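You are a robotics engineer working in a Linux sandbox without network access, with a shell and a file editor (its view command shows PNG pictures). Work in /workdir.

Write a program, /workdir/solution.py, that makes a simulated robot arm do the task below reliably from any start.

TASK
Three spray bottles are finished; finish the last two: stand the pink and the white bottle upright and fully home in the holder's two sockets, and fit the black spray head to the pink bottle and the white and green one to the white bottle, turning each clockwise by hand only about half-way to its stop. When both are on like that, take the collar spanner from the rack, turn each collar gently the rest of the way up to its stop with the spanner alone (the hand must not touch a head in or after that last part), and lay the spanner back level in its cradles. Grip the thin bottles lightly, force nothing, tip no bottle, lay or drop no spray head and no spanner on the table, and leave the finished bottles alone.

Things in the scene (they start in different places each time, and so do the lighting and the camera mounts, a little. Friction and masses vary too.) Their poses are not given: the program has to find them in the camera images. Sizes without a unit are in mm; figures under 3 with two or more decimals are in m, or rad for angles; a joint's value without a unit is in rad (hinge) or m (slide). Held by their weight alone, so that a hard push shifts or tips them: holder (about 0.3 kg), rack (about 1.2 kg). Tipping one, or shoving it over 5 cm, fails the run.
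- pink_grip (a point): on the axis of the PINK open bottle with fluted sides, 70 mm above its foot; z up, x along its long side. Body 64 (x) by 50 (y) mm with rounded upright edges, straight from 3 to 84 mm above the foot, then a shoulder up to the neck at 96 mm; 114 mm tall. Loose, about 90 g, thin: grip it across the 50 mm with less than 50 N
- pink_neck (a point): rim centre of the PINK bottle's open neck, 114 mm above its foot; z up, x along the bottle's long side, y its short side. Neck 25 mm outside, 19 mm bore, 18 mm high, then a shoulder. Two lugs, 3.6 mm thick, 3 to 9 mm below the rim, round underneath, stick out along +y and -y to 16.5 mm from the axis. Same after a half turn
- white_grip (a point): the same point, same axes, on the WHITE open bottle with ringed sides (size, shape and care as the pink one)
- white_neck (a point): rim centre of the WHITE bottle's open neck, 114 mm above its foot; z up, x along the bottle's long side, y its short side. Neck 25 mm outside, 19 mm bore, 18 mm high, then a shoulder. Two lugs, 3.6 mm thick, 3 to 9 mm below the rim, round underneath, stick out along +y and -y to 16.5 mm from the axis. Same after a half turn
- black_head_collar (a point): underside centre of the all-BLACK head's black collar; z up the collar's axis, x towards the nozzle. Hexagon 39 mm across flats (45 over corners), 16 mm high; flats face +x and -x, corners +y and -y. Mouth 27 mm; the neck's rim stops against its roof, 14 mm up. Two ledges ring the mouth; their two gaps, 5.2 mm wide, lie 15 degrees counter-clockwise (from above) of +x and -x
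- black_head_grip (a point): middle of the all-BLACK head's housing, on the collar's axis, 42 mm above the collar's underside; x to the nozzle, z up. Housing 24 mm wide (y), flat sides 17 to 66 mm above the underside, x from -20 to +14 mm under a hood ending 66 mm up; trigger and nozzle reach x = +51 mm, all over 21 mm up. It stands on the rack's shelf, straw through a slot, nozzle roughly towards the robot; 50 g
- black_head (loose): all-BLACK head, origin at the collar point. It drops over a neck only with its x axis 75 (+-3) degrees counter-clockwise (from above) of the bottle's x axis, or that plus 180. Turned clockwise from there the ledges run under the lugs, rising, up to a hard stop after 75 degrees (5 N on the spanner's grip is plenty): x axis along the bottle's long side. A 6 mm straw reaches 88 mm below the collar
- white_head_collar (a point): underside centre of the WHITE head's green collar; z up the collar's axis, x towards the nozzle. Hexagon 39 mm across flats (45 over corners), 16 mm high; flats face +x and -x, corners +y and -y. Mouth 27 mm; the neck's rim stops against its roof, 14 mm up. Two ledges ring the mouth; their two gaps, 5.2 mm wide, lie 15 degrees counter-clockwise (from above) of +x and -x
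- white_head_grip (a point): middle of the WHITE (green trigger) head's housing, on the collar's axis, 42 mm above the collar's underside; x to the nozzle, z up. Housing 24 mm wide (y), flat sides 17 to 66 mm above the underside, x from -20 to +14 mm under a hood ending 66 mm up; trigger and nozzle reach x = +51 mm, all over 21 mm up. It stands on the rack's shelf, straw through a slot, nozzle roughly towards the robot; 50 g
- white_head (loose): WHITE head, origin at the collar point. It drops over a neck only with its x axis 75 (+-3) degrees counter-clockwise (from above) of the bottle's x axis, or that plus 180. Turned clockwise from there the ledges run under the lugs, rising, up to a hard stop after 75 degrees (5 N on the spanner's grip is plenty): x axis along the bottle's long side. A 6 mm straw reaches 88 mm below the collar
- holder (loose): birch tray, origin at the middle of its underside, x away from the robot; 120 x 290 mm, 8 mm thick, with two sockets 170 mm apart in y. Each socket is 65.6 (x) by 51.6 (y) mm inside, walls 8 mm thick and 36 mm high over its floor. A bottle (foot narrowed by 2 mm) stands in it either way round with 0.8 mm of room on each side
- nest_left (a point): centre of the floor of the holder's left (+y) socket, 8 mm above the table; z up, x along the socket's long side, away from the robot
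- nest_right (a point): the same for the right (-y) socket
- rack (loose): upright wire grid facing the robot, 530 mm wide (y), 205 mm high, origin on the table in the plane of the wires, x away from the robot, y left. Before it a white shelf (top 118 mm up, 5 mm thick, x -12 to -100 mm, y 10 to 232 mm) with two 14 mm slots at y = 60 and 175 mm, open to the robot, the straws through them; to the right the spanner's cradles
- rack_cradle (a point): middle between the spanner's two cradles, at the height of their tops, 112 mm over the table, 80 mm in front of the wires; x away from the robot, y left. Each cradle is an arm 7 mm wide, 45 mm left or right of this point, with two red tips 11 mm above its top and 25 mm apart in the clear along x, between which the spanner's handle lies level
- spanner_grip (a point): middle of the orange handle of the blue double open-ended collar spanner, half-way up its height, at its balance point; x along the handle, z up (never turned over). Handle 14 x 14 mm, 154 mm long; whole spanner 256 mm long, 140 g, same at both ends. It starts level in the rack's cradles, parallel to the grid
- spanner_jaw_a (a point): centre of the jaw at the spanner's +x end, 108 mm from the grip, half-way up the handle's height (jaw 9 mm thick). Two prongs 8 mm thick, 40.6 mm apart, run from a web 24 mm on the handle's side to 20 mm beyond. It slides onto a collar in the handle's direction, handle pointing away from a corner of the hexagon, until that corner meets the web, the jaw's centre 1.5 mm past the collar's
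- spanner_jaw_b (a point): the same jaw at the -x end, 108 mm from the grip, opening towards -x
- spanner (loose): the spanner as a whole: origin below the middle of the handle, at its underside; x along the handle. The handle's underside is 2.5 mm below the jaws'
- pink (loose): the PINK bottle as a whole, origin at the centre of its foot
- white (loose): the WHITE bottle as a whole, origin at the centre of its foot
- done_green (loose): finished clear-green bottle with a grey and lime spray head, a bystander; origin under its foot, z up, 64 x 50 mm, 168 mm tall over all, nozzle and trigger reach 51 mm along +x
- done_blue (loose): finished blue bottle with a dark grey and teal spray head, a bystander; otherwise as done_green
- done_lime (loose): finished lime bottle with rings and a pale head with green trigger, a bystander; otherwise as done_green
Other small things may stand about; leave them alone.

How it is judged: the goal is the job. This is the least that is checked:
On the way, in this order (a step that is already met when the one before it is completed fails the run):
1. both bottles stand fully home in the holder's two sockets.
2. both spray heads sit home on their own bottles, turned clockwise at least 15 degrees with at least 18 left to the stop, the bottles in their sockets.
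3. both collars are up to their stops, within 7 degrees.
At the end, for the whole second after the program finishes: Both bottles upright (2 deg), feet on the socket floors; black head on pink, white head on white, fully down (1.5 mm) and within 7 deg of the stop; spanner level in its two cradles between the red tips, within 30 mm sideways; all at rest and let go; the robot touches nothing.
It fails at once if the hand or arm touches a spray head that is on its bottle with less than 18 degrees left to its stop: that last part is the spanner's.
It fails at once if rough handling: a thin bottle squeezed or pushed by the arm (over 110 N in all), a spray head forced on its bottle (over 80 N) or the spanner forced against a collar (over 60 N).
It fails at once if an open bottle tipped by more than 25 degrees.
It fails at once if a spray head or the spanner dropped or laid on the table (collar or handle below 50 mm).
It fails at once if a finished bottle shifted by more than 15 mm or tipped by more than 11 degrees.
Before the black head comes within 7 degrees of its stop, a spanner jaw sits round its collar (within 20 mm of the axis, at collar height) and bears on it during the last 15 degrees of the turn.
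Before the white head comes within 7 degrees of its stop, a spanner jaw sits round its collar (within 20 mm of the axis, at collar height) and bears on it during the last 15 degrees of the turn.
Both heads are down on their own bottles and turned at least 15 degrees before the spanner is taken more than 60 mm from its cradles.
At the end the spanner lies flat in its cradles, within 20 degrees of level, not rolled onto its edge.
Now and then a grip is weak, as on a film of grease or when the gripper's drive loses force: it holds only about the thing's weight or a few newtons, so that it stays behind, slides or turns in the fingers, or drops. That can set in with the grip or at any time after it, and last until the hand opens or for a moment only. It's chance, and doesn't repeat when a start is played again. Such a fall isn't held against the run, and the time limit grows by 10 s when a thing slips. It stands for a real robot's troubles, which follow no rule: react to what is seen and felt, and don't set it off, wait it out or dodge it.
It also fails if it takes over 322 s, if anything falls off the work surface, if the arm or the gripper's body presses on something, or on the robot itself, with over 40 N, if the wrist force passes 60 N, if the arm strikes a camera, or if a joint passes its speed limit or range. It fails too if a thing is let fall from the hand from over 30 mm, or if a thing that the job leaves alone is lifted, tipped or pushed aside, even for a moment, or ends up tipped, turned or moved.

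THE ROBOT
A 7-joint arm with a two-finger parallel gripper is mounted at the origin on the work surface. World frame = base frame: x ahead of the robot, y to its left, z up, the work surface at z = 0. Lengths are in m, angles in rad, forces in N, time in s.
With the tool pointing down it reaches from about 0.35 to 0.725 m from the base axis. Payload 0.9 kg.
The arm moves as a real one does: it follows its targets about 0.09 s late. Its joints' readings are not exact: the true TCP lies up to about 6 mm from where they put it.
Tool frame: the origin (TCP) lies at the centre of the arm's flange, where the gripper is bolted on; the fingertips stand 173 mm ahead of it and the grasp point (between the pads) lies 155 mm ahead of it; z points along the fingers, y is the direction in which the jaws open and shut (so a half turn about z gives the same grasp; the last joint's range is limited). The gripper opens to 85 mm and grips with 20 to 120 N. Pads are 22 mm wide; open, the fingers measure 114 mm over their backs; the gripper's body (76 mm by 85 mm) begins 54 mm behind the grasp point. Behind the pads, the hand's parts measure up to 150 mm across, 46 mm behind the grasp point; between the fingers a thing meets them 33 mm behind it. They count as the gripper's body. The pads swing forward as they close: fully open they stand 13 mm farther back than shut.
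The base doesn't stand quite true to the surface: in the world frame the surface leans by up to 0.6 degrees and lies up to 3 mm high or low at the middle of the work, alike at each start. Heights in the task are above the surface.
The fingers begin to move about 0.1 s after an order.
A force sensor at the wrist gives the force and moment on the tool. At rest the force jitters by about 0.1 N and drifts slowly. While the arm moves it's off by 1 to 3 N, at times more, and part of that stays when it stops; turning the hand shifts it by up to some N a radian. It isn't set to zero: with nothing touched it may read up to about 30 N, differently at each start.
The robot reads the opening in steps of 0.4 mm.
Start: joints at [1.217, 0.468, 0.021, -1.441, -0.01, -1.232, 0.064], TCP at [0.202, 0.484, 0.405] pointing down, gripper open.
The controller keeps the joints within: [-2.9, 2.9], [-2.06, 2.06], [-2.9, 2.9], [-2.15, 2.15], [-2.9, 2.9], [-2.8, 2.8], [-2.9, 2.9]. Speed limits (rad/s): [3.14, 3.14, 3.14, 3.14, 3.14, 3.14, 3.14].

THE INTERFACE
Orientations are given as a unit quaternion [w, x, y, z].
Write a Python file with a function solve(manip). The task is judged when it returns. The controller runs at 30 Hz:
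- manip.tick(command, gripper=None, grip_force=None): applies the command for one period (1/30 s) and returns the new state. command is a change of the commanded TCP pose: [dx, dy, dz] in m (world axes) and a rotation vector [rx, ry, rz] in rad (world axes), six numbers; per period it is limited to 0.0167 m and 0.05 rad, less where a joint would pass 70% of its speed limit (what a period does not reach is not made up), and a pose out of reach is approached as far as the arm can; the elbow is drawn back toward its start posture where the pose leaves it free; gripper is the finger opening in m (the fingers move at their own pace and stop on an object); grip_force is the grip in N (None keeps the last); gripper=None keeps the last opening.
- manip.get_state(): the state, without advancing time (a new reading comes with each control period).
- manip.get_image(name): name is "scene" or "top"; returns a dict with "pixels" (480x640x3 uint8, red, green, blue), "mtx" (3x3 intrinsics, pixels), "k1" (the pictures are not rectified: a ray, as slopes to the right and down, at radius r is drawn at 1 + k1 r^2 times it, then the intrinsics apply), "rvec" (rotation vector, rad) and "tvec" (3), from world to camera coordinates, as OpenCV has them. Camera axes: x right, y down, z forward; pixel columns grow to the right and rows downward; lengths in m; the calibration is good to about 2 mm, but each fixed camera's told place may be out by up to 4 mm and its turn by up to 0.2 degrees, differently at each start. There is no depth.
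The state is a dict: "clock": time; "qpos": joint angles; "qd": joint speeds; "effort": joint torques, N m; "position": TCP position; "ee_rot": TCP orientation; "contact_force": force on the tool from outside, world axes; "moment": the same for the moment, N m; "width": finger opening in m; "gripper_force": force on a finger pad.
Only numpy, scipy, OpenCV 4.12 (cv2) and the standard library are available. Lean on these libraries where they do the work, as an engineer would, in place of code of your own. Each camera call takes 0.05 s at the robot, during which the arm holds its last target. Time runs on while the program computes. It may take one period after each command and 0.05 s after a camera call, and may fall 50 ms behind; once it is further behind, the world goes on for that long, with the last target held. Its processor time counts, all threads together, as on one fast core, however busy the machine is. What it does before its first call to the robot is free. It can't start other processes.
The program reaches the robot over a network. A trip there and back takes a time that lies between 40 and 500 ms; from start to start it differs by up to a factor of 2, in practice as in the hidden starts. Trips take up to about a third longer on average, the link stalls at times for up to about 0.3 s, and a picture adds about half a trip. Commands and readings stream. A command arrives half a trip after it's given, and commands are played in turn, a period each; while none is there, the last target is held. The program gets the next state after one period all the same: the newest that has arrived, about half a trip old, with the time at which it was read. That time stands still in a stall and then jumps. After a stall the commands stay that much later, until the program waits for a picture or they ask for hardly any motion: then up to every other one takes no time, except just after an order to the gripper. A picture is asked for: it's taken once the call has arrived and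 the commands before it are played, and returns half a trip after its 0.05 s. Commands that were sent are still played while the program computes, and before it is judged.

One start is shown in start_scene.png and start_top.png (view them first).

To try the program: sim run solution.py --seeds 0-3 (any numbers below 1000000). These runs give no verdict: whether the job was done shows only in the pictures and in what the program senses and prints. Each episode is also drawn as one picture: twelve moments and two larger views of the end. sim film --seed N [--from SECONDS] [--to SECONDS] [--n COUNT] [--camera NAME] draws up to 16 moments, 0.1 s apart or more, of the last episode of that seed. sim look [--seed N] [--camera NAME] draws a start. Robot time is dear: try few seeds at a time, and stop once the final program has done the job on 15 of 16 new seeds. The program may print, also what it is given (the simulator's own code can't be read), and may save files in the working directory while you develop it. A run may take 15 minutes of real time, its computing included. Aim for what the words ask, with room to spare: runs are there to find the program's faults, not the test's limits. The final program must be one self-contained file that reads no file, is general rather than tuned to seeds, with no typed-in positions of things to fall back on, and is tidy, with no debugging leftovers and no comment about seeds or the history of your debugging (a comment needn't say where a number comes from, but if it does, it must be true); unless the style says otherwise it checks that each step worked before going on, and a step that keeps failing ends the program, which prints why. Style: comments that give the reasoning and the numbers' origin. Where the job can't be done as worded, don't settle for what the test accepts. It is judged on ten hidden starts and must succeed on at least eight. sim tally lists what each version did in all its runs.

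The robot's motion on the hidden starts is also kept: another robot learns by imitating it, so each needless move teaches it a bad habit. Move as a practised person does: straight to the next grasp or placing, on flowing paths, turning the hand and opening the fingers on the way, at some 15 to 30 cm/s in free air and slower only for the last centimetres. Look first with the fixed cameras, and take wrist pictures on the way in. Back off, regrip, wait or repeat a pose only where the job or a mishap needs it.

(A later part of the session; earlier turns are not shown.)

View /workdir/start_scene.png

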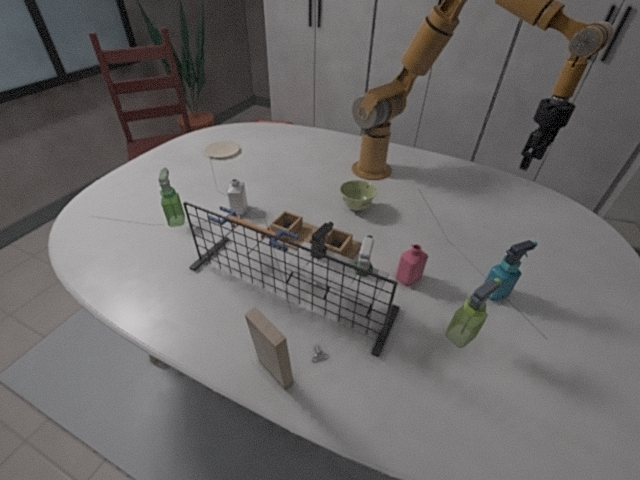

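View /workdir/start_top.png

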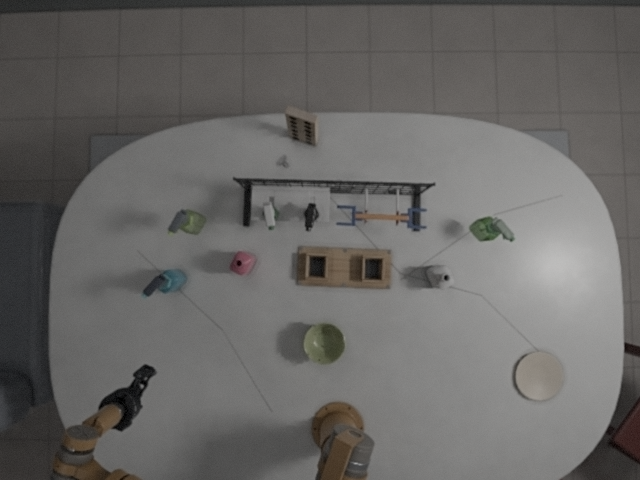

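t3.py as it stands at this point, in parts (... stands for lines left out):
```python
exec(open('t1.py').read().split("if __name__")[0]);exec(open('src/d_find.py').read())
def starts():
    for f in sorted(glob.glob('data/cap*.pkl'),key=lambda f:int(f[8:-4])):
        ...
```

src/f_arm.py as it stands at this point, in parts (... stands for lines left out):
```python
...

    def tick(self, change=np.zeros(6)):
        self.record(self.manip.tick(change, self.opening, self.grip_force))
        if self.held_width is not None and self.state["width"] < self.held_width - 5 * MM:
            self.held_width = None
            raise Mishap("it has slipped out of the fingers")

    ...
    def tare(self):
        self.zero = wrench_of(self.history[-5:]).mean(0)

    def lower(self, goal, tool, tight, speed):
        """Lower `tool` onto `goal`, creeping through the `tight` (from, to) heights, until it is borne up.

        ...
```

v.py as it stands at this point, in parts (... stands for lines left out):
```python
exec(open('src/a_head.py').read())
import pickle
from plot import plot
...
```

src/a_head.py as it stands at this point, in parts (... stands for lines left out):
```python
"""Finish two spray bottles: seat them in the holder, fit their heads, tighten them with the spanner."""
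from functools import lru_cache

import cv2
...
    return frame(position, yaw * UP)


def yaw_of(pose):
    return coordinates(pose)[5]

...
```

```bash
cd /workdir; cp -r src src_old; python3 - <<'E'
s=open('src/c_shapes.py').read()
a=s.index("def holder_solids");b=s.index("def spanner_solids")
s=s[:a]+'''def holder_solids():
    solids = [(box((-32.8, 32.8), (-25.8, 25.8), (-1, 0.5)), "=floor")]
    for s in (-1, 1):
        solids.append((box((s * 32.8, s * 40.8), (-33.8, 33.8), (0, 36)), f"wall{s}"))
        solids.append((box((-40.8, 40.8), (s * 25.8, s * 33.8), (0, 36)), f"wall{s}"))
    return solids


'''+s[b:]
s=s.replace("BOTTLE, HEAD, HOLDER, SPANNER =","BOTTLE, HEAD, SOCKET, SPANNER =").replace("rounded(30, 23, r - 2, 0)","rounded(28, 20.5, r - 2, 0.3)")
open('src/c_shapes.py','w').write(s)

s=open('src/d_find.py').read()
a=s.index("def spot_holder");b=s.index("def spot_bottles")
s=s[:a]+'''def spot_holder(picture):
    """(position, yaw) of each patch that may be the holder."""
    return [([*middle[:2], 0.0], wrap(yaw - np.pi / 2, np.pi))
            for middle, length, width, yaw in blobs(picture, wood_and_orange(picture), SOCKET_FLOOR)
            if abs(length - 0.29) < 0.03 and abs(width - 0.12) < 0.025]


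def spot_spanner(picture, height):
    """The same for the spanner, by its orange handle, if it lies at this height."""
    return [([*middle[:2], height], yaw % np.pi)
            for middle, length, width, yaw in blobs(picture, wood_and_orange(picture), height + 0.014)
            if abs(length - 0.15) < 0.03 and width < 0.035]


'''+s[b:]
s=s.replace(", np.arctan2(long[1], long[0]), pixels))",", np.arctan2(long[1], long[0])))").replace("yaw of the length, pixels)","yaw of the length)")
open('src/d_find.py','w').write(s)

s=open('src/e_world.py').read()
s=s.replace('''    def fuse(self, function, names, measured, noise, gate=4.5):''','''    def sigma(self, function, names):
        jacobian = self.linearise(function, names)[1]
        return np.sqrt(np.diag(jacobian @ self.cov @ jacobian.T))

    def fuse(self, function, names, measured, noise, gate):''')
a=s.index("JOINT_OFFSETS =");b=s.index("def spread")
s=s[:a]+'''JOINT_OFFSETS = np.array([5.2, -4.3, 1.1, 0.1, -0.9, 1.7, 0.0]) * 1e-3
TABLE = 0.0022, -0.0092, -0.0024        # height at TABLE_MIDDLE, lean about x, lean about y
TABLE_MIDDLE = np.array([0.5, 0.0, 0.0])


'''+s[b:]
s=s.replace('JOINT_OFFSETS, 1e-3)','JOINT_OFFSETS, 0.5e-3)').replace('[0.7 * MM, 1e-3, 1.5e-3]','[0.4 * MM, 0.5e-3, 1e-3]')
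s=s.replace("[0] * 6 + [FOCAL_ERROR], [2 * MM] * 3 + [0.1 * DEG] * 3 + [0.0015])","np.zeros(6), [2 * MM] * 3 + [0.1 * DEG] * 3)")
s=s.replace("frame(error[:3], error[3:6])","frame(error[:3], error[3:])").replace(" * [1, 1, 1 - self.belief[picture.name][6]])",")")
a=s.index("    def put(");b=s.index("    def hand_over")
s=s[:a]+'''    def put(self, name, position, yaw, sigma, carrier=None):
        self.carrier[name] = carrier
        self.belief.reset(name, [*position, 0, 0, yaw], sigma)

'''+s[b:]
s=s.replace("self.belief, self.shapes, self.carrier = Belief(), {}, {}","self.belief, self.carrier = Belief(), {}")
a=s.index("    def match(")
s=s[:a]+'''    def allow_slip(self, name, along, down, pitch):
        """A held thing may have slid and turned between the pads (standard deviations in mm and degrees)."""
        self.belief.reset("slip", np.zeros(6), [along * MM, 0, down * MM, 0, pitch * DEG, 0])
        self.belief.assign(name, lambda: coordinates(pose_from(self.belief["slip"]) @ self.own(name), self.belief[name][5]),
                           [name, "slip"], np.zeros(6))

    def look_of(self, name, picture):
        """What to fit: the shape, the axis about which it may have turned, and the fit's scatter in pixels."""
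        if name == "hand":
            return hand_shape(round(picture.opening / MM)), None, 0.2 if picture.name == "top" else 0.1
        shape, carrier = SHAPES[name], self.carrier[name]
        if carrier == "hand":       # it can only turn about the jaws' axis, and much of it is hidden
            return (HEAD_AND_STRAW, ACROSS, 0.15) if shape is HEAD else (shape, ACROSS, 0.35)
        if shape is BOTTLE and carrier is not None:
            return NECK, None, 0.15
        return shape, None if shape is SOCKET else UP, 0.12

    def screens(self, name, picture):
        """Shapes, with poses in the camera's frame, that may hide part of the named thing."""
        view, links = self.view(picture), link_frames(picture.q + self.belief["joints"])
        others = [other for other in SHAPES if other in self.carrier and other not in self.groups(name)]
        found = [(SHAPES[other], view @ self.pose(other, picture.q)) for other in others]
        found += [(shape, view @ inverse(self.table()) @ links[k]) for k, shape in ARM_LINKS.items()]
        if name != "hand":
            found.append((self.look_of("hand", picture)[0], view @ self.pose("hand", picture.q)))
        return found

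    def see(self, picture, name, gate=4.5):
        """Fit a thing's shape to a picture, searching as widely as its pose is in doubt, and take the result in.

        Returns the fit's quality, or 0 if there is no good fit within the gate."""
        shape, axis, scatter = self.look_of(name, picture)
        groups = {picture.name, "table", *self.groups(name)}
        for first in (True, False):
            start = self.pose(name, picture.q)

            def expected():
                pose = self.pose(name, picture.q)
                turn = [] if axis is None else [turn_of(inverse(start) @ pose) @ axis]
                return np.r_[self.pixel(picture, apply(pose, shape.centre)), turn]
            doubt = 2.5 * self.belief.sigma(expected, groups)
            steps = round(doubt[2:].sum() / (8 * DEG))
            match = Match(picture, shape, self.view(picture) @ start, int(np.clip(doubt[:2].max() + 1, 3, 12)),
                          axis, np.arange(-steps, steps + 1) * 8 * DEG, self.screens(name, picture))
            measured = np.r_[match.pixel, match.turn][:len(doubt)]
            # The fit's own error estimate counts neighbouring pixels as independent, hence the factor.
            noise = 12 * match.cov + np.diag(np.square([scatter, scatter, 0.3 * DEG][:len(doubt)]))
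            # A fit that started far off saw the shape from the wrong angle: it only leads to a second one.
            rough = first and np.any(np.abs(measured - expected()) > [2, 2, 3 * DEG][:len(doubt)])
            self.belief.last = np.zeros(2), -1
            taken = match.good and self.belief.fuse(expected, groups, measured, noise * (25 if rough else 1), gate)
            trace(self, picture, name, match, start, taken)
            if not taken:
                return 0.0
            if not rough:
                return match.quality


'''
open('src/e_world.py','w').write(s)
s=open('src/c_shapes.py').read()
s+='''SHAPES = {"left socket": SOCKET, "right socket": SOCKET, "pink": BOTTLE, "white": BOTTLE,
          "black head": HEAD, "white head": HEAD, "spanner": SPANNER}
ACROSS = np.array([0.0, 1.0, 0.0])


'''
open('src/c_shapes.py','w').write(s)

s=open('src/f_arm.py').read()
s=s.replace('''        if self.held_width is not None and self.state["width"] < self.held_width - 5 * MM:
''','''        if self.held_width is not None and (self.state["width"] < self.held_width - 5 * MM
                                            or max(s["gripper_force"] for s in self.history[-4:]) < 0.05):
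''')
a=s.index("    def lower(")
s=s[:a]+'''    def lower(self, goal, tool, stretches):
        """Lower `tool` onto `goal` until it is borne up. Each stretch is (speed, from, to): go down to the
        height `from` at that speed, then creep until the readings show that `to` has been passed.

        Returns the height above the goal at which it was borne up, or None if it met nothing."""
        start = coordinates(inverse(goal) @ self.target(tool))
        height, pace, trim = start[2], 0.0, np.zeros(2)
        self.tare()
        for count in range(900):
            now = coordinates(inverse(goal) @ self.actual(tool))
            if now[2] < stretches[-1][2]:
                break
            speed, begin, _ = next(stretch for stretch in stretches if now[2] >= stretch[2])
            creeping = now[2] < begin
            # The force reading is steady at a creep, so that even a thing that slides in a weak grip is felt.
            if self.wrench(2)[2] > (4.0 if not creeping else 0.7 if self.weak() else 2.0):
                return now[2]
            if not creeping:
                self.zero += 0.1 * self.wrench(1)
            if count > 18 and np.abs(self.wrench()[:2]).max() < 1:
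                trim = np.clip(trim - now[:2] * PERIOD, -MM, MM)      # the joints' friction leaves some 0.5 mm
            pace = min(pace + ACCELERATION * PERIOD, speed, CREEP + np.sqrt(ACCELERATION * max(height - begin, 0)))
            ahead = max(height - pace * PERIOD, min(height, min(now[2], begin) - LEAD))
            pace, height = (height - ahead) / PERIOD, ahead
            point = start * (1 + np.cos(np.pi * min(count / 7, 1))) / 2        # lines up as it sets off
            self.step(goal @ pose_from(np.r_[point[:2] + trim, height, point[3:]]), tool)
        return None

    def ease_off(self, tool):
        """Rise from a catch until it bears no more. Returns where it bore, seen from `tool`, in the tool's axes."""
        since, caught = self.state["clock"] - 0.05, self.actual(tool)
        lever = (self.actual(inverse(GRIP)) - caught)[:3, 3]
        # The joints' friction holds the load on until the command has backed off by several mm.
        self.move((raised(self.target(tool), 4 * MM), 0.03), tool=tool, smooth=0.1)
        self.move((raised(self.target(tool), 8 * MM), 0.006), tool=tool, smooth=0.1,
                  stop=lambda: self.wrench(2)[2] < 1 and self.actual(tool)[2, 3] > caught[2, 3] + 0.5 * MM)
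        pulse = wrench_of([s for s in self.history if s["clock"] >= since]) - self.zero
        moment = pulse[:, 2] @ (pulse[:, 3:] + np.cross(lever, pulse[:, :3])) / (pulse[:, 2] @ pulse[:, 2])
        self.wait(0.15)
        note('caught', caught[:3, :3].T @ [-moment[1], moment[0], 0] * 1e3, pulse[:, 2].max())
        return caught[:3, :3].T @ [-moment[1], moment[0], 0]


'''
open('src/f_arm.py','w').write(s)
s=open('src/a_head.py').read()
s=s.replace('''def yaw_of(pose)''','''def raised(pose, height):
    return frame(height * UP) @ pose


def at_height(pose, height):
    return raised(pose, height - pose[2, 3])


def facing(pose, other):
    """The pose or its half turn, whichever points more the other's way."""
    return pose if pose[:3, 0] @ other[:3, 0] > 0 else pose @ level((0, 0, 0), np.pi)


def yaw_of(pose)''')
open('src/a_head.py','w').write(s)
s=open('hooks.py').read()
a=s.index("_fuse=World.fuse");b=s.index("_solve=solve")
s=s[:a]+'''def trace(self,p,name,m,start,ok):
    su,d=self.belief.last;su=su/np.array([1,1,DEG])[:len(su)]
    _L['fits'].append(dict(t=_M[0].get_state()['clock'],cam=p.name,name=name,ok=ok,q=m.quality,su=su,d=d,sd=np.sqrt(np.diag(m.cov)),seen=m.seen,synth=getattr(m,'synth',m.seen*0),pixel=m.pixel,start=start,turn=m.turn,carrier=dict(self.carrier),npic=p.idx,qpos=p.q,opening=p.opening,poses={n:self.pose(n,p.q) for n in self.carrier if n in SHAPES},view=self.view(p),centre=m.shape.centre))
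'''+s[b:]
s=s.replace("    import hashlib","""    prev=None
    for c,g,r in _L['states']:
        f=r['gripper_force']
        if prev is not None and g is not None and g<r['width']-.002 and prev>20 and f<.7*prev: print('  WEAK at %.1f %.1f->%.1f'%(r['clock'],prev,f))
        if prev is None or not(20<f<prev): prev=f
    import hashlib""")
open('hooks.py','w').write(s)
E
cat > src/g_task.py <<'E'
# ---------------------------------------------------------------- the job

HEAD_OF = {"pink": "black head", "white": "white head"}
SOCKET_Y = {"left socket": 0.085, "right socket": -0.085}
COLLAR_HEIGHT = 0.100               # of a head's origin over its bottle's foot, when home
OPEN_ANGLE = 75 * DEG               # of a head from its stop, where it drops over the lugs
AT_STOP = 4.5 * DEG                 # the pictures show that angle to about 1.5 degrees
JAW_REACH = 0.108                   # from the spanner's middle to a jaw's

# height, width, force: where and how each kind of thing is gripped.
# clear: height of the grasp point at which the open fingers pass over it and its neighbours.
# carry: height of its origin on the way: some 25 mm to spare, should it slide down in the fingers.
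# slip: how far it tends to go in a weak grip: along the pads and down (mm), and in pitch (degrees).
Handling = namedtuple("Handling", "height width force clear carry slip")
HANDLING = {BOTTLE: Handling(0.070, 0.050, 28, 0.165, 0.076, (1.5, 12, 2)),
            HEAD: Handling(0.042, 0.024, 45, 0.220, 0.236, (2, 10, 10)),
            SPANNER: Handling(0.007, 0.014, 80, 0.220, 0.197, (5, 8, 8))}


class Job:
    def __init__(self, manip):
        self.world = World()
        self.arm = Arm(manip, self.world)
        self.origin = {}

    # ------------------------------------------------------------ looking

    def locate(self, name, guesses, top, scene, sigma):
        """Take the first (position, yaw) guess from which the thing's shape fits both pictures."""
        for position, yaw in guesses:
            before = self.world.belief.mean.copy(), self.world.belief.cov.copy()
            self.world.put(name, position, yaw, sigma)
            if self.world.see(top, name) and (scene is None or self.world.see(scene, name) > 0.3):
                return True
            if len(before[0]) == len(self.world.belief.mean):
                self.world.belief.mean, self.world.belief.cov = before
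        return False

    def bottle_guesses(self, name, top):
        """Open necks of the right colour that are neither in the rack nor far behind the second best."""
        rack = inverse(self.origin["spanner"])
        return [(foot, 0.0) for foot in spot_bottles(top)[name] if apply(rack, foot)[1] > 0.06][:2]

    def survey(self):
        arm, world = self.arm, self.world
        top, scene = arm.picture("top"), arm.picture("scene")

        def find(name, guesses, across, yaw):
            if not self.locate(name, guesses, top, None, spread(across, 0.2, 0.1, yaw)):
                raise Failure(f"the {name} is not to be seen" if name not in HEAD_OF else f"the {name} bottle is not to be seen")
            self.origin[name] = world.pose(name)
        holder = spot_holder(top)
        if not holder:
            raise Failure("the holder is not to be seen")
        world.put("holder", *holder[0], spread(6, 0.2, 0.1, 2))
        for name, y in SOCKET_Y.items():
            world.put(name, (0, y, SOCKET_FLOOR), 0.0, np.zeros(6), "holder")
            if not world.see(top, name):
                raise Failure(f"the holder's {name} is not to be seen")
        find("spanner", spot_spanner(top, CRADLE_TOP), 8, 1.5)
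        for name in HEAD_OF:
            find(name, self.bottle_guesses(name, top), 6, 35)
        cradle = self.origin["spanner"]

        def brightness(slot):
            hood = world.pixel(top, slot + (-0.01, 0, 0.066))
            return window(top, hood.astype(int) - 2, np.array([5, 5])).mean()
        slots = [apply(cradle, (along, 0, SHELF_TOP - CRADLE_TOP)) for along in SLOTS_FROM_CRADLE]
        for name, slot in zip(("black head", "white head"), sorted(slots, key=brightness)):
            find(name, [(slot, yaw_of(cradle) + np.pi / 2)], 8, 12)
        for name in [*SHAPES, "hand"]:
            world.see(scene, name)
        world.see(top, "hand")
        self.origin = {name: world.pose(name) for name in self.origin}

    def glance(self, picture):
        """Update the hand and what shows of the holder: its empty sockets, open necks and fitted heads."""
        world = self.world
        world.see(picture, "hand")
        showing = [name for name in SHAPES if "holder" in world.groups(name) and name not in world.carrier.values()]
        return {name for name in showing if world.see(picture, name)}

    def inspect(self, name, *wanted):
        """Look how the held thing sits in the fingers and where the wanted things are.

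        Returns how far out the held thing's height may be."""
        arm, world = self.arm, self.world
        arm.wait(0.2)
        scene = arm.picture("scene")
        seen = self.glance(scene)
        if not seen.issuperset(wanted):
            seen |= self.glance(arm.picture("top"))
        doubt = 0.0
        if arm.slipped or not world.see(scene, name, 3.5):
            before = world.belief[name].copy()
            for scale in (1, 2):
                world.allow_slip(name, *np.multiply(HANDLING[SHAPES[name]].slip, scale))
                if world.see(scene, name):
                    break
            else:
                raise Mishap("it is not seen in the fingers")
            note('SLIP', name, arm.slipped, arm.state['gripper_force'], (world.belief[name] - before) / [MM, MM, MM, DEG, DEG, DEG])
            arm.slipped, doubt = False, 2.5 * MM
        if not seen.issuperset(wanted): note('UNSEEN', set(wanted) - seen)
        return doubt

    def to_stop(self, head):
        """Angle that a fitted head has left to turn."""
        return wrap(self.world.belief[head][5] - OPEN_ANGLE / 2, np.pi) + OPEN_ANGLE / 2

    # ------------------------------------------------------------ handling

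    def pick(self, name, cameras=()):
        """Go and grip a thing; pictures taken there show where it sits between the pads."""
        arm, world, how = self.arm, self.world, HANDLING[SHAPES[name]]
        here, thing = arm.target(), world.pose(name)
        # The fingertips reach 18 mm beyond the grasp point and must stay off the table.
        grip = facing(thing @ frame(max(how.height, 0.021 - thing[2, 3]) * UP), here)
        clear = max(how.clear, grip[2, 3] + 0.06)
        legs = [(at_height(here, clear), FAST)] if here[2, 3] < clear else []
        arm.move(*legs, (at_height(grip, clear), FAST), (raised(grip, 0.012), 0.2), (grip, 0.05),
                 opening=(len(legs), how.width + 0.022))
        for _ in range(3):
            q = arm.grip(how.width, how.force)
            pictures = [arm.picture(camera) for camera in cameras] if q is not None else []
            if q is not None and not arm.weak():
                break
            note('REGRIP', arm.state['width'], arm.state['gripper_force'])
            arm.let_go(how.width + 0.016)
            arm.wait(0.35)
        else:
            raise Mishap("the fingers get no firm hold")
        # The pads centre and square the thing between them; along them and in height it stays where it was.
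        squared = {1: 0.0, 3: 0.0, 5: np.pi * round(yaw_of(inverse(grip) @ thing) / np.pi)}
        world.hand_over(name, "hand", q, squared, [0.3 * MM, 0.15 * MM, 0.3 * MM, 0.1 * DEG, 0.2 * DEG, 0.2 * DEG])
        for picture in pictures:
            self.glance(picture)
        note('gripped', name, arm.state['width'], arm.state['gripper_force'], world.belief[name] * 1e3)

    def carry(self, name, goal, hover=None):
        """Lift the held thing straight up, take it over the goal and, if asked, down to a height above it."""
        arm, tool, height = self.arm, self.world.own(name), HANDLING[SHAPES[name]].carry
        legs = [(at_height(arm.target(tool), height), 0.2), (at_height(goal, height), FAST)]
        arm.move(*legs, *([] if hover is None else [(raised(goal, hover), 0.15)]), tool=tool)

    def insert(self, name, home, stretches, doubt, correction):
        """Lower the held thing to home(). Where it catches, ease off, move as correction() says, and go on.

        Returns the pose it came to and whether a firm grip felt it arrive."""
        arm, offset = self.arm, np.eye(4)
        for count in range(7):
            tool, goal = self.world.own(name), home() @ offset
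            height = arm.lower(goal, tool, [(speed, high + doubt, low - doubt) for speed, high, low in stretches])
            note('lowered', name, coordinates(inverse(goal) @ arm.actual(tool)) * 1e3, arm.wrench(), 'weak' * arm.weak(), height is None)
            if height is None or height < 3 * MM + doubt:
                self.world.belief.loosen("holder", spread(0.2 + 0.3 * count, 0, 0, 0.1 + 0.1 * count))
                return at_height(goal, arm.actual(tool)[2, 3]), height is not None and not arm.weak()
            offset = offset @ correction(height, arm.ease_off(tool), count)
            if arm.slipped or height > 0.05:
                arm.slipped = True
                doubt = self.inspect(name)
        raise Mishap("it will not go in")

    def lay_down(self, name, goal, doubt):
        """Lower the held thing onto its place on the table or the rack and let go."""
        arm, world = self.arm, self.world
        tool = world.own(name)
        height = arm.lower(goal, tool, [(0.04, 1.5 * MM + doubt, -3 * MM - doubt)])
        note('laid', coordinates(inverse(goal) @ arm.actual(tool)) * 1e3, arm.wrench())
        if height is not None and height > 4 * MM + doubt:
            arm.ease_off(tool)
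            arm.slipped = True
            raise Mishap("it catches above its place")
        world.hand_over(name, None, arm.state["qpos"], {2: goal[2, 3], 3: 0, 4: 0}, spread(2, 0.3, 0.2, 1))
        arm.let_go(HANDLING[SHAPES[name]].width + 0.02)

    def settle_in(self, name, carrier, height, q=None):
        """A bottle stands in its socket, or a head on its bottle, with 0.8 to 1 mm of room."""
        world = self.world
        world.hand_over(name, carrier, q, {2: height, 3: 0, 4: 0}, spread(0.3, 0.15, 0.15, 0.4))
        note('in', carrier, world.belief[name] * 1e3)
        world.confine(name, [0, 1], [0, 0], [0.5 * MM] * 2)
        if name in HEAD_OF:
            world.confine(name, [5], [np.pi * round(world.belief[name][5] / np.pi)], [1 * DEG])

    # ------------------------------------------------------------ the steps

    def seat(self, name, socket, cameras):
        arm, world = self.arm, self.world
        if world.carrier[name] == socket:
            return
        self.pick(name, cameras)

        def home():
            return facing(world.pose(socket), arm.target(world.own(name)))

        def away(height, side, count):
            """A peg moves away from where it bears, by less than the 1.6 mm that the socket leaves."""
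            return frame(-1.0 * MM * np.clip(side / [0.022, 0.017, 1], -1, 1))
        self.carry(name, home())
        doubt = self.inspect(name)
        # The foot meets the rim 36 mm above the floor, the full body at 32 mm.
        _, felt = self.insert(name, home, [(0.08, 0.037, 0.0308), (0.04, 0.002, -0.003)], doubt, away)
        self.settle_in(name, socket, 0.0, arm.state["qpos"])
        arm.let_go(0.072)
        if not felt:
            raise Mishap("it was not felt to reach the floor")

    def fit(self, bottle):
        arm, world, name = self.arm, self.world, HEAD_OF[bottle]
        on_bottle = world.carrier[name] == bottle
        if on_bottle and self.to_stop(name) < 52 * DEG:
            return
        start = world.pose(name)
        self.pick(name)

        def closed():
            """The head at its stop, the way round that needs the shorter turn of the hand."""
            return facing(world.pose(bottle) @ frame(COLLAR_HEIGHT * UP), start @ level((0, 0, 0), -OPEN_ANGLE / 2))

        def home():
            return closed() @ level((0, 0, 0), OPEN_ANGLE)

        def towards(height, side, count):
            """A cap moves towards where it bears on the rim. Lower down it is on the lugs: try turns either way."""
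            if height > 0.05:
                return np.eye(4)
            if height > 0.0125:
                return frame(1.1 * MM * side / np.linalg.norm(side))
            return level((0, 0, 0), (-1) ** count * min(count + 1, 4) * 2.5 * DEG)
        if on_bottle:
            down, felt = arm.target(world.own(name)), True
        else:
            self.carry(name, home())
            doubt = self.inspect(name, bottle)
            # The straw enters 102 mm above home, the mouth at 14 mm, the ledges pass the lugs from 11 mm.
            straw = [(0.08, 0.103, 0.101)] if doubt else []
            down, felt = self.insert(name, home, straw + [(0.12, 0.0152, 0.0095), (0.03, 0.0015, -0.003)], doubt, towards)
        tool = world.own(name)
        half_way = level(down[:3, 3] + 0.5 * MM * UP, yaw_of(closed()) + OPEN_ANGLE / 2)
        arm.move((raised(down, 0.5 * MM), 0.02), (half_way, 0.02, 0.6), tool=tool, smooth=0.25)
        felt &= not arm.weak()
        arm.let_go(0.046)
        note('turned', arm.wrench())
        world.belief.loosen(bottle, spread(0.4, 0, 0, 0.7))
        self.settle_in(name, bottle, COLLAR_HEIGHT, arm.state["qpos"])
        world.belief.reset(name, np.r_[world.belief[name][:5], yaw_of(inverse(world.pose(bottle)) @ half_way)], spread(0.5, 0.2, 0.2, 1.5))
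        if not felt:
            raise Mishap("it was not felt to go home")

    def tighten(self, bottle):
        """Slide a jaw onto the collar, turn until the stop is felt, and draw it off."""
        arm, world, name = self.arm, self.world, HEAD_OF[bottle]
        # Of the hexagon's corners, take the one from which the handle swings on the holder's outer side, within
        # the arm's reach and clear of the rack: it ends 90 (left) or 210 (right) degrees from straight ahead.
        ending = yaw_of(world.pose("holder")) + (90 if world.carrier[bottle] == "left socket" else 210) * DEG
        corner = wrap(ending + self.to_stop(name) - yaw_of(world.pose(name)))
        corner = 30 * DEG + 60 * DEG * round((corner - 30 * DEG) / (60 * DEG))
        under_nozzle = abs(corner) < 60 * DEG

        def jaw(out, turned=0.0, aside=0.0):
            """Jaw at the collar's mid-height, x along the handle, drawn out from the collar's axis."""
            head = world.pose(name)
            return level(head[:3, 3] + 0.008 * UP, yaw_of(head) + corner - turned) @ frame((out, aside, 0))
        spanner = arm.target(world.own("spanner"))
        end = inverse(spanner) @ facing(spanner, jaw(0)) @ frame((-JAW_REACH, 0, 0.007))
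        ready = 0.075 if under_nozzle else 0.045        # the prongs come down clear of hood and nozzle
        self.carry("spanner", jaw(ready) @ inverse(end), 0.012)
        for _ in range(3):
            self.inspect("spanner", name)
            if arm.weak():
                raise Mishap("the grip on it is too weak to work with")
            tool = world.own("spanner") @ end
            note('standoff', coordinates(inverse(jaw(0)) @ arm.target(tool)) * 1e3, [float(round(self.to_stop(h) / DEG, 1)) for h in HEAD_OF.values()])
            arm.tare()
            # The prongs meet the flats 31 mm out. 0.3 N m at the wrist is about what slides the holder.
            if arm.move((jaw(0.039), 0.08), (jaw(0.024), 0.025), (jaw(0.002), 0.04), tool=tool, smooth=0.3,
                        stop=lambda: np.linalg.norm(arm.wrench()[3:5]) > 0.3):
                break
            note('JAW BLOCKED', arm.wrench())
            arm.move((jaw(ready), 0.06), tool=tool, smooth=0.3)
            world.belief.loosen("holder", spread(4, 0, 0, 2))
            arm.slipped = True
        else:
            raise Mishap("its jaw will not go on the collar")
        remaining = self.to_stop(name)

        def turned():
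            return wrap(yaw_of(jaw(0)) - yaw_of(arm.actual(tool)))

        def stop_felt():
            """The collar runs freely, and the holder gives way at 0.2 N m. The reading drifts as the hand turns."""
            if turned() < remaining + 3 * DEG:
                arm.zero += 0.15 * arm.wrench(1)
            return arm.wrench()[5] > 0.1
        # The play of the jaw on the collar and of the bottle in its socket adds about 9 degrees.
        felt = not arm.move((jaw(0.002, remaining + 5 * DEG), 0.02, 0.5), (jaw(0.002, remaining + 20 * DEG), 0.02, 0.12),
                            tool=tool, smooth=0.3, stop=stop_felt)
        note('stop', felt, (turned() - remaining) / DEG, arm.wrench(), 'weak' * arm.weak())
        slack = turned() - 4 * DEG
        away = jaw(0.064, slack, 0.025) if under_nozzle else jaw(0.043, slack)
        legs = (jaw(0.002, slack), 0.02, 0.3), (jaw(0.038, slack), 0.07), (away, 0.1)
        gained = np.clip(turned() - 9 * DEG, 0, remaining)
        world.belief.assign(name, lambda: world.belief[name] - [0, 0, 0, 0, 0, gained], [name], spread(0.5, 0, 0, 4 if felt else 16))
        world.belief.loosen(bottle, spread(0.4, 0, 0, 0.5))
        world.belief.loosen("holder", spread(2.5, 0, 0, 1.5) * (1 if felt else 3))
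        arm.move(*legs, tool=tool, smooth=0.3)

    def in_cradles(self):
        x, y, z, _, _, yaw = coordinates(inverse(self.origin["spanner"]) @ self.world.pose("spanner"))
        return abs(x) < 0.02 and abs(y) < 0.008 and abs(z) < 0.004 and abs(wrap(yaw, np.pi)) < 8 * DEG

    def use_spanner(self, bottles):
        arm, world = self.arm, self.world
        heads = [HEAD_OF[bottle] for bottle in bottles]

        def loose():
            return [bottle for bottle in bottles if self.to_stop(HEAD_OF[bottle]) > AT_STOP]
        if not loose() and self.in_cradles():
            return
        self.pick("spanner")
        for _ in range(6):
            if loose():
                self.tighten(loose()[0])
                continue
            cradle = facing(self.origin["spanner"], arm.target(world.own("spanner")))
            self.carry("spanner", cradle, 0.03)
            doubt = self.inspect("spanner", *heads)
            if not loose():
                break
        else:
            raise Failure("a collar does not come up to its stop")
        self.lay_down("spanner", cradle, doubt)
        arm.move((raised(arm.target(), 0.1), 0.2))
        scene = arm.picture("scene")
        seen = world.see(scene, "spanner")
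        note('end', seen, [float(round(self.to_stop(h) / DEG, 1)) for h in heads], world.belief['joints'] * 1e3, world.belief['table'] * 1e3)
        if not seen or not self.in_cradles():
            raise Mishap("it is not seen in its cradles")

    # ------------------------------------------------------------ mishaps

    def put_back(self, name):
        """Return the held thing to where it started, to be gripped afresh."""
        goal = facing(self.origin[name], self.arm.target(self.world.own(name))) if SHAPES[name] is not HEAD else self.origin[name]
        self.carry(name, goal, 0.035 if name == "spanner" else None)
        self.lay_down(name, goal, self.inspect(name))

    def find_again(self, name):
        """Take the hand out of both cameras' way and see what has become of a thing and of the holder."""
        arm, world = self.arm, self.world
        arm.let_go(HANDLING[SHAPES[name]].width + 0.02)
        here = arm.target()
        aside = level((0.35, -0.25 * np.sign(self.origin[name][1, 3]), 0.26), wrap(yaw_of(here), np.pi) / 2)
        arm.move((at_height(here, max(here[2, 3], 0.24)), 0.15), (aside, FAST))
        arm.wait(0.2)
        top, scene = arm.picture("top"), arm.picture("scene")
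        del world.carrier[name]
        for position, yaw in spot_holder(top)[:1]:
            world.put("holder", position, yaw, spread(5, 0.2, 0.1, 2))
        self.glance(top)
        self.glance(scene)
        if name in HEAD_OF:
            guesses, sigma = self.bottle_guesses(name, top), spread(6, 12, 0.1, 35)
            places = [(socket, 0.0) for socket in SOCKET_Y if socket not in world.carrier.values()]
        elif name == "spanner":
            guesses, sigma = spot_spanner(top, CRADLE_TOP) + spot_spanner(top, 0.0), spread(8, 4, 0.1, 1.5)
            places = []
        else:
            bottle = next(bottle for bottle, head in HEAD_OF.items() if head == name)
            neck, shelf = world.pose(bottle), self.origin[name]
            guesses = [(shelf[:3, 3], yaw_of(shelf)), (neck[:3, 3] + 0.105 * UP, wrap(yaw_of(neck), np.pi) + np.pi + 55 * DEG)]
            sigma, places = spread(6, 6, 0.1, 15), [(bottle, COLLAR_HEIGHT)]
        if not self.locate(name, guesses, top, scene, sigma):
            raise Failure(f"{name}: it has fallen and does not stand or lie where the hand can take it up again")
        note('FOUND', name, world.belief[name] * 1e3)
        for carrier, height in places:
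            if np.abs(apply(inverse(world.pose(carrier)), world.pose(name)[:3, 3]) - height * UP).max() < 4 * MM:
                self.settle_in(name, carrier, height)

    def persist(self, name, step, *arguments):
        for _ in range(4):
            try:
                return step(*arguments)
            except Mishap as mishap:
                note(f"MISHAP {name}: {mishap}")
            if self.arm.held_width is not None:
                try:
                    self.put_back(name)
                except Mishap as mishap:
                    note(f"MISHAP {name}, being put back: {mishap}")
                    if self.arm.held_width is not None:
                        raise Failure(f"{name}: there is no safe place to let go of it") from None
            self.find_again(name)
        raise Failure(f"{name}: four tries have failed")

    def run(self):
        self.survey()
        left, right = sorted(HEAD_OF, key=lambda name: -self.origin[name][1, 3])
        self.persist(left, self.seat, left, "left socket", ("top", "scene"))
        self.persist(right, self.seat, right, "right socket", ("top",))
        # The inner head goes first, so that no straw has to pass over the other head.
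        for bottle in sorted(HEAD_OF, key=lambda name: self.origin[HEAD_OF[name]][1, 3]):
            self.persist(HEAD_OF[bottle], self.fit, bottle)
        self.persist("spanner", self.use_spanner, (right, left))


def solve(manip):
    try:
        Job(manip).run()
        print("done")
    except Failure as failure:
        print("stopped:", failure)
E
sed -i 's/^from functools/from collections import namedtuple\nfrom functools/' src/a_head.py
sh build.sh; sim run dev.py --seeds 4-7
```

```text
seed 4: ran (93.67 s, 2.02 s of it while the program computed)
  peaks (forces smoothed over 0.04 s; joint_speed as a share of its limit): {'wrist_N': 15.17, 'joint_speed': 0.51}
  printed:
    6.4 gripped white 0.04961 31.42 [  0.5   0.  -68.6   0.   -2.    0. ]
    11.1 lowered white [-0.1  -0.13 32.   -0.6   1.44 -0.43] [-0.37  0.41  2.03 -0.02  0.05 -0.  ]  False
    11.8 caught [ 27.01 -14.1    0.03] 12.11
    15.8 lowered white [ 0.02 -0.02  0.11 -0.1   0.53 -0.47] [-0.54  0.41  2.7   0.01  0.1  -0.01]  False
    15.8 in left socket [-0.98  0.81  0.    0.    0.   -0.47]
    20.4 gripped pink 0.04961 31.46 [  0.11   0.   -69.38   0.    -0.7    0.  ]
    25.2 lowered pink [-0.32  0.01 31.76 -0.1   1.09 -0.47] [-0.41  0.41  1.84  0.02  0.03 -0.  ]  False
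    26.2 caught [ 17.69 -26.36   0.01] 15.34
    28.7 lowered pink [-0.1   0.04 31.61 -0.12  0.3  -0.36] [ 0.1  -0.11  2.06  0.01  0.04 -0.  ]  False
    29.5 caught [-36.49  -4.14  -0.03] 5.949
    30.5 lowered pink [ 0.09 -0.01 35.65 -0.19 -0.07 -0.06] [-0.41  0.2   2.03  0.02  0.02  0.  ]  False
    31.4 caught [32.45 -0.07  0.01] 9.408
    33.6 lowered pink [-0.32 -0.01 31.77 -0.13  0.58 -0.45] [-0.42  0.26  2.26  0.03  0.02  0.01]  False
    34.8 caught [29.14 -0.53  0.03] 13.55
    39.3 lowered pink [ 0.06  0.14 -0.11  0.22  0.57 -0.31] [-0.17  0.33  2.06  0.09  0.06 -0.01]  False
    39.3 in right socket [-1.75  1.42  0.    0.    0.   -0.31]
    42.5 gripped white head 0.0235 45.31 [   -0.31     0.     -42.24     0.      -0.5  -3141.59]
    50.0 lowered white head [-0.55  0.77  0.36  1.39  0.22 -0.45] [-0.03  0.33  2.11  0.07 -0.    0.  ]  False
    51.8 turned [ 0.3   1.3   8.33  0.1  -0.14  0.02]
    51.8 in white [   -0.09    -0.58   100.       0.       0.   -2411.7 ]
    54.3 gripped black head 0.0235 44.26 [    0.08     0.     -40.4      0.       2.28 -3141.59]
    61.7 lowered black head [-0.3   1.37  0.62  1.95 -0.29 -0.4 ] [0.03 0.02 2.57 0.05 0.03 0.  ]  False
    63.4 turned [-0.07  0.57  6.91  0.06 -0.03  0.02]
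    63.4 in pink [   -0.12    -0.49   100.       0.       0.   -2433.78]
    66.2 gripped spanner 0.01231 79.53 [ 0.13  0.   -7.04  0.   -1.02  0.  ]
    69.5 standoff [75.09  0.56 11.85 -0.06 -2.13  6.08] [37.2, 36.5]
    74.0 stop True 8.116 [-0.49  0.63 -0.49  0.06  0.07  0.11] 
    79.5 standoff [49.71  7.98 12.3   0.03  1.92 44.15] [0.3, 36.7]
    83.7 stop True 7.7 [ 0.93 -1.18  0.63 -0.13 -0.03  0.1 ] 
    90.3 laid [-0.4   0.3   0.17  0.67  0.51 -0.13] [-0.58  0.3   2.19  0.04  0.07  0.01]
    92.1 end 0.457 [0.4, 1.2] [ 5.13 -4.16  0.93 -0.16 -1.11  1.74  0.  ] [ 2.43 -9.14 -2.34]
    done
    log 8 6234
seed 5: ran (78.75 s, 2.05 s of it while the program computed)
  peaks (forces smoothed over 0.04 s; joint_speed as a share of its limit): {'wrist_N': 14.34, 'joint_speed': 0.41}
  printed:
    5.5 gripped white 0.04961 31.04 [  0.04   0.   -68.97   0.    -1.37   0.  ]
    9.7 lowered white [-0.2  -0.11 32.05 -0.61  1.83 -0.52] [-0.36 -0.17  1.66  0.01  0.04 -0.01]  False
    10.3 caught [  6.68 -16.41   0.01] 11.54
    12.2 lowered white [ 0.2   0.07 32.05  0.19 -0.25 -0.41] [ 0.08  0.06  1.86  0.    0.06 -0.  ]  False
    13.2 caught [-29.09  -6.82   0.01] 10.29
    16.8 lowered white [ 0.16 -0.07  0.13 -0.35  0.11 -0.56] [-0.3   0.56  1.55  0.09  0.06 -0.01]  False
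    16.8 in left socket [ 0.86  1.3   0.    0.    0.   -0.56]
    20.9 gripped pink 0.04961 31.58 [  0.06   0.   -69.25   0.    -1.44   0.  ]
    25.2 lowered pink [-0.13 -0.03 32.08 -0.18  0.48 -0.37] [ 0.42  0.03  2.53  0.02  0.04 -0.  ]  False
    26.2 caught [-33.42  -1.12  -0.03] 13.18
    28.1 lowered pink [ 0.71 -0.05 32.12 -0.2  -0.65 -0.5 ] [-0.54  0.04  2.08  0.03  0.09 -0.  ]  False
    29.0 caught [ 10.67 -10.47  -0.01] 10.74
    32.5 lowered pink [ 0.04 -0.    0.26 -0.13  0.47 -0.42] [-0.66  0.17  2.86  0.09  0.06  0.01]  False
    32.5 in right socket [ 0.55  0.68  0.    0.    0.   -0.42]
    35.5 gripped black head 0.0235 45.13 [    0.02     0.     -42.02     0.      -0.08 -3141.59]
    42.2 lowered black head [-0.31  1.33  0.79  2.36 -0.17 -0.45] [-0.02  0.08  2.17  0.05 -0.01  0.  ]  False
    44.0 turned [ 1.91  0.45  5.62  0.04 -0.27 -0.04]
    44.0 in pink [    0.27    -0.33   100.       0.       0.   -2479.29]
    46.7 gripped white head 0.0235 45.37 [    0.1      0.     -41.01     0.       1.59 -3141.59]
    49.5 SLIP white head False 44.31 [-0.55 -0.   -1.57  0.    0.07  0.  ]
    54.6 lowered white head [-0.01  0.07 12.56  0.42 -0.56 -0.42] [-0.07  0.24  2.24  0.02  0.09 -0.01]  False
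    55.6 caught [ 18.33 -15.28  -0.03] 4.031
    60.4 lowered white head [-0.01  0.09 -1.08  0.33 -0.68 -0.46] [-0.61  0.03  2.52  0.02  0.12  0.  ]  False
    62.1 turned [-0.22  0.42  8.    0.09  0.13 -0.03]
    62.1 in white [   -1.27    -1.05   100.       0.       0.   -2474.97]
    65.1 gripped spanner 0.01268 78.88 [ 0.11  0.   -7.11  0.   -0.87  0.  ]
    68.1 SLIP spanner True 27.46 [-0.79 -0.   -0.1   0.    0.06  0.  ]
    68.1 MISHAP spanner: the grip on it is too weak to work with
    71.0 SLIP spanner True 27.46 [ 1.89 -0.    1.83  0.   -0.12  0.  ]
    72.6 laid [-0.04 -0.07  1.54 -0.23  0.74 -0.44] [-0.42  0.02  0.91  0.02  0.03 -0.  ]
    Traceback (most recent call last):
      File "/workdir/dev.py", line 1286, in solve
        try: _solve(_Rec(manip))
             ~~~~~~^^^^^^^^^^^^^
      File "/workdir/dev.py", line 1257, in solve
        Job(manip).run()
        ~~~~~~~~~~~~~~^^
      File "/workdir/dev.py", line 1252, in run
        self.persist("spanner", self.use_spanner, (right, left))
        ~~~~~~~~~~~~^^^^^^^^^^^^^^^^^^^^^^^^^^^^^^^^^^^^^^^^^^^^
      File "/workdir/dev.py", line 1241, in persist
        self.find_again(name)
        ~~~~~~~~~~~~~~~^^^^^^
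      File "/workdir/dev.py", line 1208, in find_again
        self.glance(top)
        ~~~~~~~~~~~^^^^^
      File "/workdir/dev.py", line 927, in glance
        showing = [name for name in SHAPES if "holder" in world.groups(name) and name not in world.carrier.values()]
                                                          ~~~~~~~~~~~~^^^^^^
      File "/workdir/dev.py", line 577, in groups
        return [] if name is None else ["joints", "table"] if name == "hand" else [name] + self.groups(self.carrier[name])
                                                                                                       ~~~~~~~~~~~~^^^^^^
    KeyError: 'spanner'
    
      WEAK at 65.3 78.9->33.5
      WEAK at 65.4 78.9->29.9
      WEAK at 65.4 78.9->28.5
      WEAK at 65.4 78.9->28.1
      WEAK at 65.5 78.9->28.0
      WEAK at 65.5 78.9->28.0
      WEAK at 65.5 78.9->28.0
      WEAK at 65.6 78.9->27.6
      WEAK at 65.6 78.9->27.4
      WEAK at 65.6 78.9->27.4
      WEAK at 65.7 78.9->27.4
      WEAK at 65.7 78.9->27.4
      WEAK at 65.7 78.9->27.4
      WEAK at 65.8 78.9->27.4
      WEAK at 65.8 78.9->27.4
      WEAK at 65.8 78.9->27.5
      WEAK at 65.9 78.9->27.5
      WEAK at 65.9 78.9->27.5
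      WEAK at 65.9 78.9->27.5
      WEAK at 66.0 78.9->27.5
      WEAK at 66.0 78.9->27.5
      WEAK at 66.0 78.9->27.5
      WEAK at 66.0 78.9->27.5
      WEAK at 66.1 78.9->27.4
      WEAK at 66.1 78.9->27.5
      WEAK at 66.2 78.9->27.5
      WEAK at 66.2 78.9->27.5
      WEAK at 66.2 78.9->27.5
      WEAK at 66.3 78.9->27.5
      WEAK at 66.3 78.9->27.5
      WEAK at 66.3 78.9->27.5
      WEAK at 66.4 78.9->27.5
      WEAK at 66.4 78.9->27.5
      WEAK at 66.4 78.9->27.5
      WEAK at 66.5 78.9->27.5
      WEAK at 66.5 78.9->27.5
      WEAK at 66.5 78.9->27.5
      WEAK at 66.5 78.9->27.5
      WEAK at 66.6 78.9->27.5
      WEAK at 66.6 78.9->27.5
      WEAK at 66.7 78.9->27.5
      WEAK at 66.7 78.9->27.5
      WEAK at 66.7 78.9->27.5
      WEAK at 66.8 78.9->27.5
      WEAK at 66.8 78.9->27.5
      WEAK at 66.8 78.9->27.5
      WEAK at 66.9 78.9->27.5
      WEAK at 66.9 78.9->27.5
      WEAK at 66.9 78.9->27.5
      WEAK at 67.0 78.9->27.5
      WEAK at 67.0 78.9->27.5
      WEAK at 67.0 78.9->27.4
      WEAK at 67.1 78.9->27.5
      WEAK at 67.1 78.9->27.5
      WEAK at 67.1 78.9->27.5
      WEAK at 67.2 78.9->27.5
      WEAK at 67.2 78.9->27.5
      WEAK at 67.2 78.9->27.5
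      WEAK at 67.3 78.9->27.5
      WEAK at 67.3 78.9->27.5
      WEAK at 67.3 78.9->27.5
      WEAK at 67.4 78.9->27.5
      WEAK at 67.4 78.9->27.5
      WEAK at 67.4 78.9->27.5
      WEAK at 67.5 78.9->27.5
      WEAK at 67.5 78.9->27.5
      WEAK at 67.5 78.9->27.4
      WEAK at 68.2 78.9->27.5
      WEAK at 68.2 78.9->27.5
      WEAK at 68.2 78.9->27.5
      WEAK at 68.2 78.9->27.5
      WEAK at 68.3 78.9->27.5
      WEAK at 68.3 78.9->27.5
      WEAK at 68.3 78.9->27.5
      WEAK at 68.4 78.9->27.5
      WEAK at 68.4 78.9->27.5
      WEAK at 68.5 78.9->27.5
      WEAK at 68.5 78.9->27.5
      WEAK at 68.5 78.9->27.5
      WEAK at 68.5 78.9->27.5
      WEAK at 68.5 78.9->27.5
      WEAK at 68.6 78.9->27.4
      WEAK at 68.7 78.9->27.4
      WEAK at 68.7 78.9->27.4
      WEAK at 68.7 78.9->27.4
      WEAK at 68.8 78.9->27.4
      WEAK at 68.8 78.9->27.4
      WEAK at 68.8 78.9->27.4
      WEAK at 68.9 78.9->27.4
      WEAK at 68.9 78.9->27.5
      WEAK at 68.9 78.9->27.5
      WEAK at 68.9 78.9->27.5
      WEAK at 68.9 78.9->27.5
      WEAK at 68.9 78.9->27.5
      WEAK at 69.0 78.9->27.5
      WEAK at 69.1 78.9->27.5
      WEAK at 69.1 78.9->27.5
      WEAK at 69.1 78.9->27.5
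      WEAK at 69.2 78.9->27.5
      WEAK at 69.2 78.9->27.5
      WEAK at 69.2 78.9->27.5
      WEAK at 69.2 78.9->27.5
      WEAK at 69.3 78.9->27.5
      WEAK at 69.3 78.9->27.5
      WEAK at 69.4 78.9->27.5
      WEAK at 69.4 78.9->27.5
      WEAK at 69.4 78.9->27.5
      WEAK at 69.5 78.9->27.5
      WEAK at 69.5 78.9->27.5
      WEAK at 69.5 78.9->27.5
      WEAK at 69.6 78.9->27.5
      WEAK at 69.6 78.9->27.5
      WEAK at 69.7 78.9->27.5
      WEAK at 69.7 78.9->27.5
      WEAK at 69.7 78.9->27.5
      WEAK at 69.8 78.9->27.5
      WEAK at 69.8 78.9->27.5
      WEAK at 69.8 78.9->27.5
      WEAK at 69.8 78.9->27.5
      WEAK at 69.8 78.9->27.5
      WEAK at 69.9 78.9->27.5
      WEAK at 69.9 78.9->27.5
      WEAK at 70.0 78.9->27.5
      WEAK at 70.0 78.9->27.5
      WEAK at 70.0 78.9->27.5
      WEAK at 70.1 78.9->27.5
      WEAK at 70.1 78.9->27.5
      WEAK at 70.1 78.9->27.5
      WEAK at 70.2 78.9->27.5
      WEAK at 70.2 78.9->27.5
      WEAK at 70.2 78.9->27.5
      WEAK at 70.3 78.9->27.5
      WEAK at 70.3 78.9->27.5
      WEAK at 70.3 78.9->27.5
      WEAK at 71.0 78.9->27.5
      WEAK at 71.0 78.9->27.5
      WEAK at 71.0 78.9->27.5
      WEAK at 71.1 78.9->27.5
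      WEAK at 71.1 78.9->27.5
      WEAK at 71.2 78.9->27.5
      WEAK at 71.2 78.9->27.5
      WEAK at 71.2 78.9->27.5
      WEAK at 71.2 78.9->27.5
      WEAK at 71.3 78.9->27.5
      WEAK at 71.3 78.9->27.5
      WEAK at 71.3 78.9->27.5
      WEAK at 71.4 78.9->27.5
      WEAK at 71.4 78.9->27.5
      WEAK at 71.5 78.9->27.5
      WEAK at 71.5 78.9->27.5
      WEAK at 71.5 78.9->27.5
      WEAK at 71.5 78.9->27.5
      WEAK at 71.6 78.9->27.5
      WEAK at 71.6 78.9->27.5
      WEAK at 71.7 78.9->27.5
      WEAK at 71.7 78.9->27.5
      WEAK at 71.7 78.9->27.5
      WEAK at 71.7 78.9->27.5
      WEAK at 71.8 78.9->27.5
      WEAK at 71.8 78.9->27.5
      WEAK at 71.8 78.9->27.5
      WEAK at 71.9 78.9->27.5
      WEAK at 71.9 78.9->27.5
      WEAK at 72.0 78.9->27.5
      WEAK at 72.0 78.9->27.5
      WEAK at 72.0 78.9->27.5
      WEAK at 72.0 78.9->27.5
      WEAK at 72.1 78.9->27.5
      WEAK at 72.1 78.9->27.5
      WEAK at 72.2 78.9->27.5
      WEAK at 72.2 78.9->27.5
      WEAK at 72.2 78.9->27.5
      WEAK at 72.2 78.9->27.5
      WEAK at 72.3 78.9->27.5
      WEAK at 72.3 78.9->27.5
      WEAK at 72.3 78.9->27.5
      WEAK at 72.4 78.9->27.5
      WEAK at 72.4 78.9->27.5
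      WEAK at 72.4 78.9->27.5
      WEAK at 72.5 78.9->27.5
      WEAK at 72.5 78.9->27.5
      WEAK at 72.5 78.9->27.5
      WEAK at 72.6 78.9->27.5
      WEAK at 72.6 78.9->27.8
    log 7 e379
seed 6: ran (98.82 s, 2.41 s of it while the program computed)
  peaks (forces smoothed over 0.04 s; joint_speed as a share of its limit): {'wrist_N': 17.62, 'joint_speed': 0.51}
  printed:
    6.2 gripped pink 0.04998 29.63 [  0.19   0.   -68.12   0.    -2.76   0.  ]
    11.0 lowered pink [-0.16 -0.07 32.14 -0.14  0.81 -0.58] [-0.86  0.15  1.61 -0.    0.06 -0.01]  False
    12.1 caught [32.96 -3.58  0.03] 16.22
    16.3 lowered pink [ 0.04 -0.17  0.31 -0.54  0.61 -0.09] [-0.51 -0.2   1.44 -0.07  0.07  0.01]  False
    16.3 in left socket [-0.96  0.04  0.    0.    0.   -0.09]
    20.8 gripped white 0.04961 31 [ -0.32   0.   -70.23   0.    -1.01   0.  ]
    27.8 lowered white [ 0.04 -0.08  0.26 -0.01  0.57 -0.39] [-0.53  0.22  2.07  0.02  0.16 -0.01]  False
    27.8 in right socket [ 0.04 -0.08  0.    0.    0.   -0.39]
    31.1 gripped white head 0.0235 45.45 [   -0.31     0.     -42.11     0.      -0.29 -3141.59]
    38.4 lowered white head [-0.13  1.08  0.63  1.57 -0.52 -0.49] [ 0.01 -0.13  1.77  0.03  0.   -0.  ]  False
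    40.1 turned [ 1.46 -0.38  7.06  0.03 -0.09 -0.15]
    40.1 in white [    0.01    -0.35   100.       0.       0.   -2386.38]
    43.4 gripped black head 0.0235 45.69 [   -0.17     0.     -41.1      0.       1.29 -3141.59]
    51.0 lowered black head [-0.48  0.72  0.52  0.79 -0.13 -0.49] [-0.4   0.3   1.66  0.07  0.09 -0.  ]  False
    52.6 turned [ 0.99 -0.22  7.17  0.06 -0.01 -0.14]
    52.6 in pink [    0.09    -0.44   100.       0.       0.   -2323.19]
    55.9 gripped spanner 0.01268 79.4 [ 0.2   0.   -7.08  0.   -1.06  0.  ]
    59.2 standoff [75.26  0.11 12.05  0.01 -0.41 -3.43] [36.8, 38.0]
    63.6 stop True 7.024 [ 0.11  0.53  0.11  0.14 -0.01  0.1 ] 
    69.1 standoff [45.98  0.29 12.28  0.05  1.64  1.96] [37.1, 0.3]
    73.0 stop True 7.129 [-0.04  0.19 -0.11  0.03 -0.05  0.12] 
    81.4 standoff [ 44.86  -0.91  12.     0.08  -0.11 -22.05] [7.9, 0.3]
    84.3 stop True 6.307 [ 0.31 -0.34  0.56 -0.11 -0.08  0.12] 
    92.7 standoff [ 44.99  -0.55  12.     0.08   0.01 -13.97] [6.6, 0.2]
    95.7 stop True 7.01 [-0.02 -0.47  0.4  -0.12 -0.03  0.1 ] 
    stopped: a collar does not come up to its stop
    log 9 70a6
seed 7: stopped at 17.17 s: the force at the wrist passed 60 N (17.17 s, 1.16 s of it while the program computed)
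  peaks (forces smoothed over 0.04 s; joint_speed as a share of its limit): {'wrist_N': 62.22, 'joint_speed': 0.7}
  printed:
    5.3 gripped pink 0.04998 29.63 [   -0.4      0.     -69.38     0.       0.24 -3141.59]
    9.4 lowered pink [-0.01  0.14 32.07 -0.21 -0.92 -0.35] [-0.28  0.13  2.06 -0.02  0.06  0.  ]  False
    10.3 caught [24.82 -8.29 -0.02] 12.65
    14.0 lowered pink [ 0.09 -0.05  0.24  0.2  -0.79 -0.96] [-0.67  0.86  1.49  0.13  0.15 -0.  ]  False
    14.0 in left socket [-0.91  0.44  0.    0.    0.   -0.96]
seed 4 drawn, picture: /workdir/pics/film_31_4.png
seed 5 drawn, picture: /workdir/pics/film_31_5.png
seed 6 drawn, picture: /workdir/pics/film_31_6.png
seed 7 drawn, picture: /workdir/pics/film_31_7.png
4 run
```

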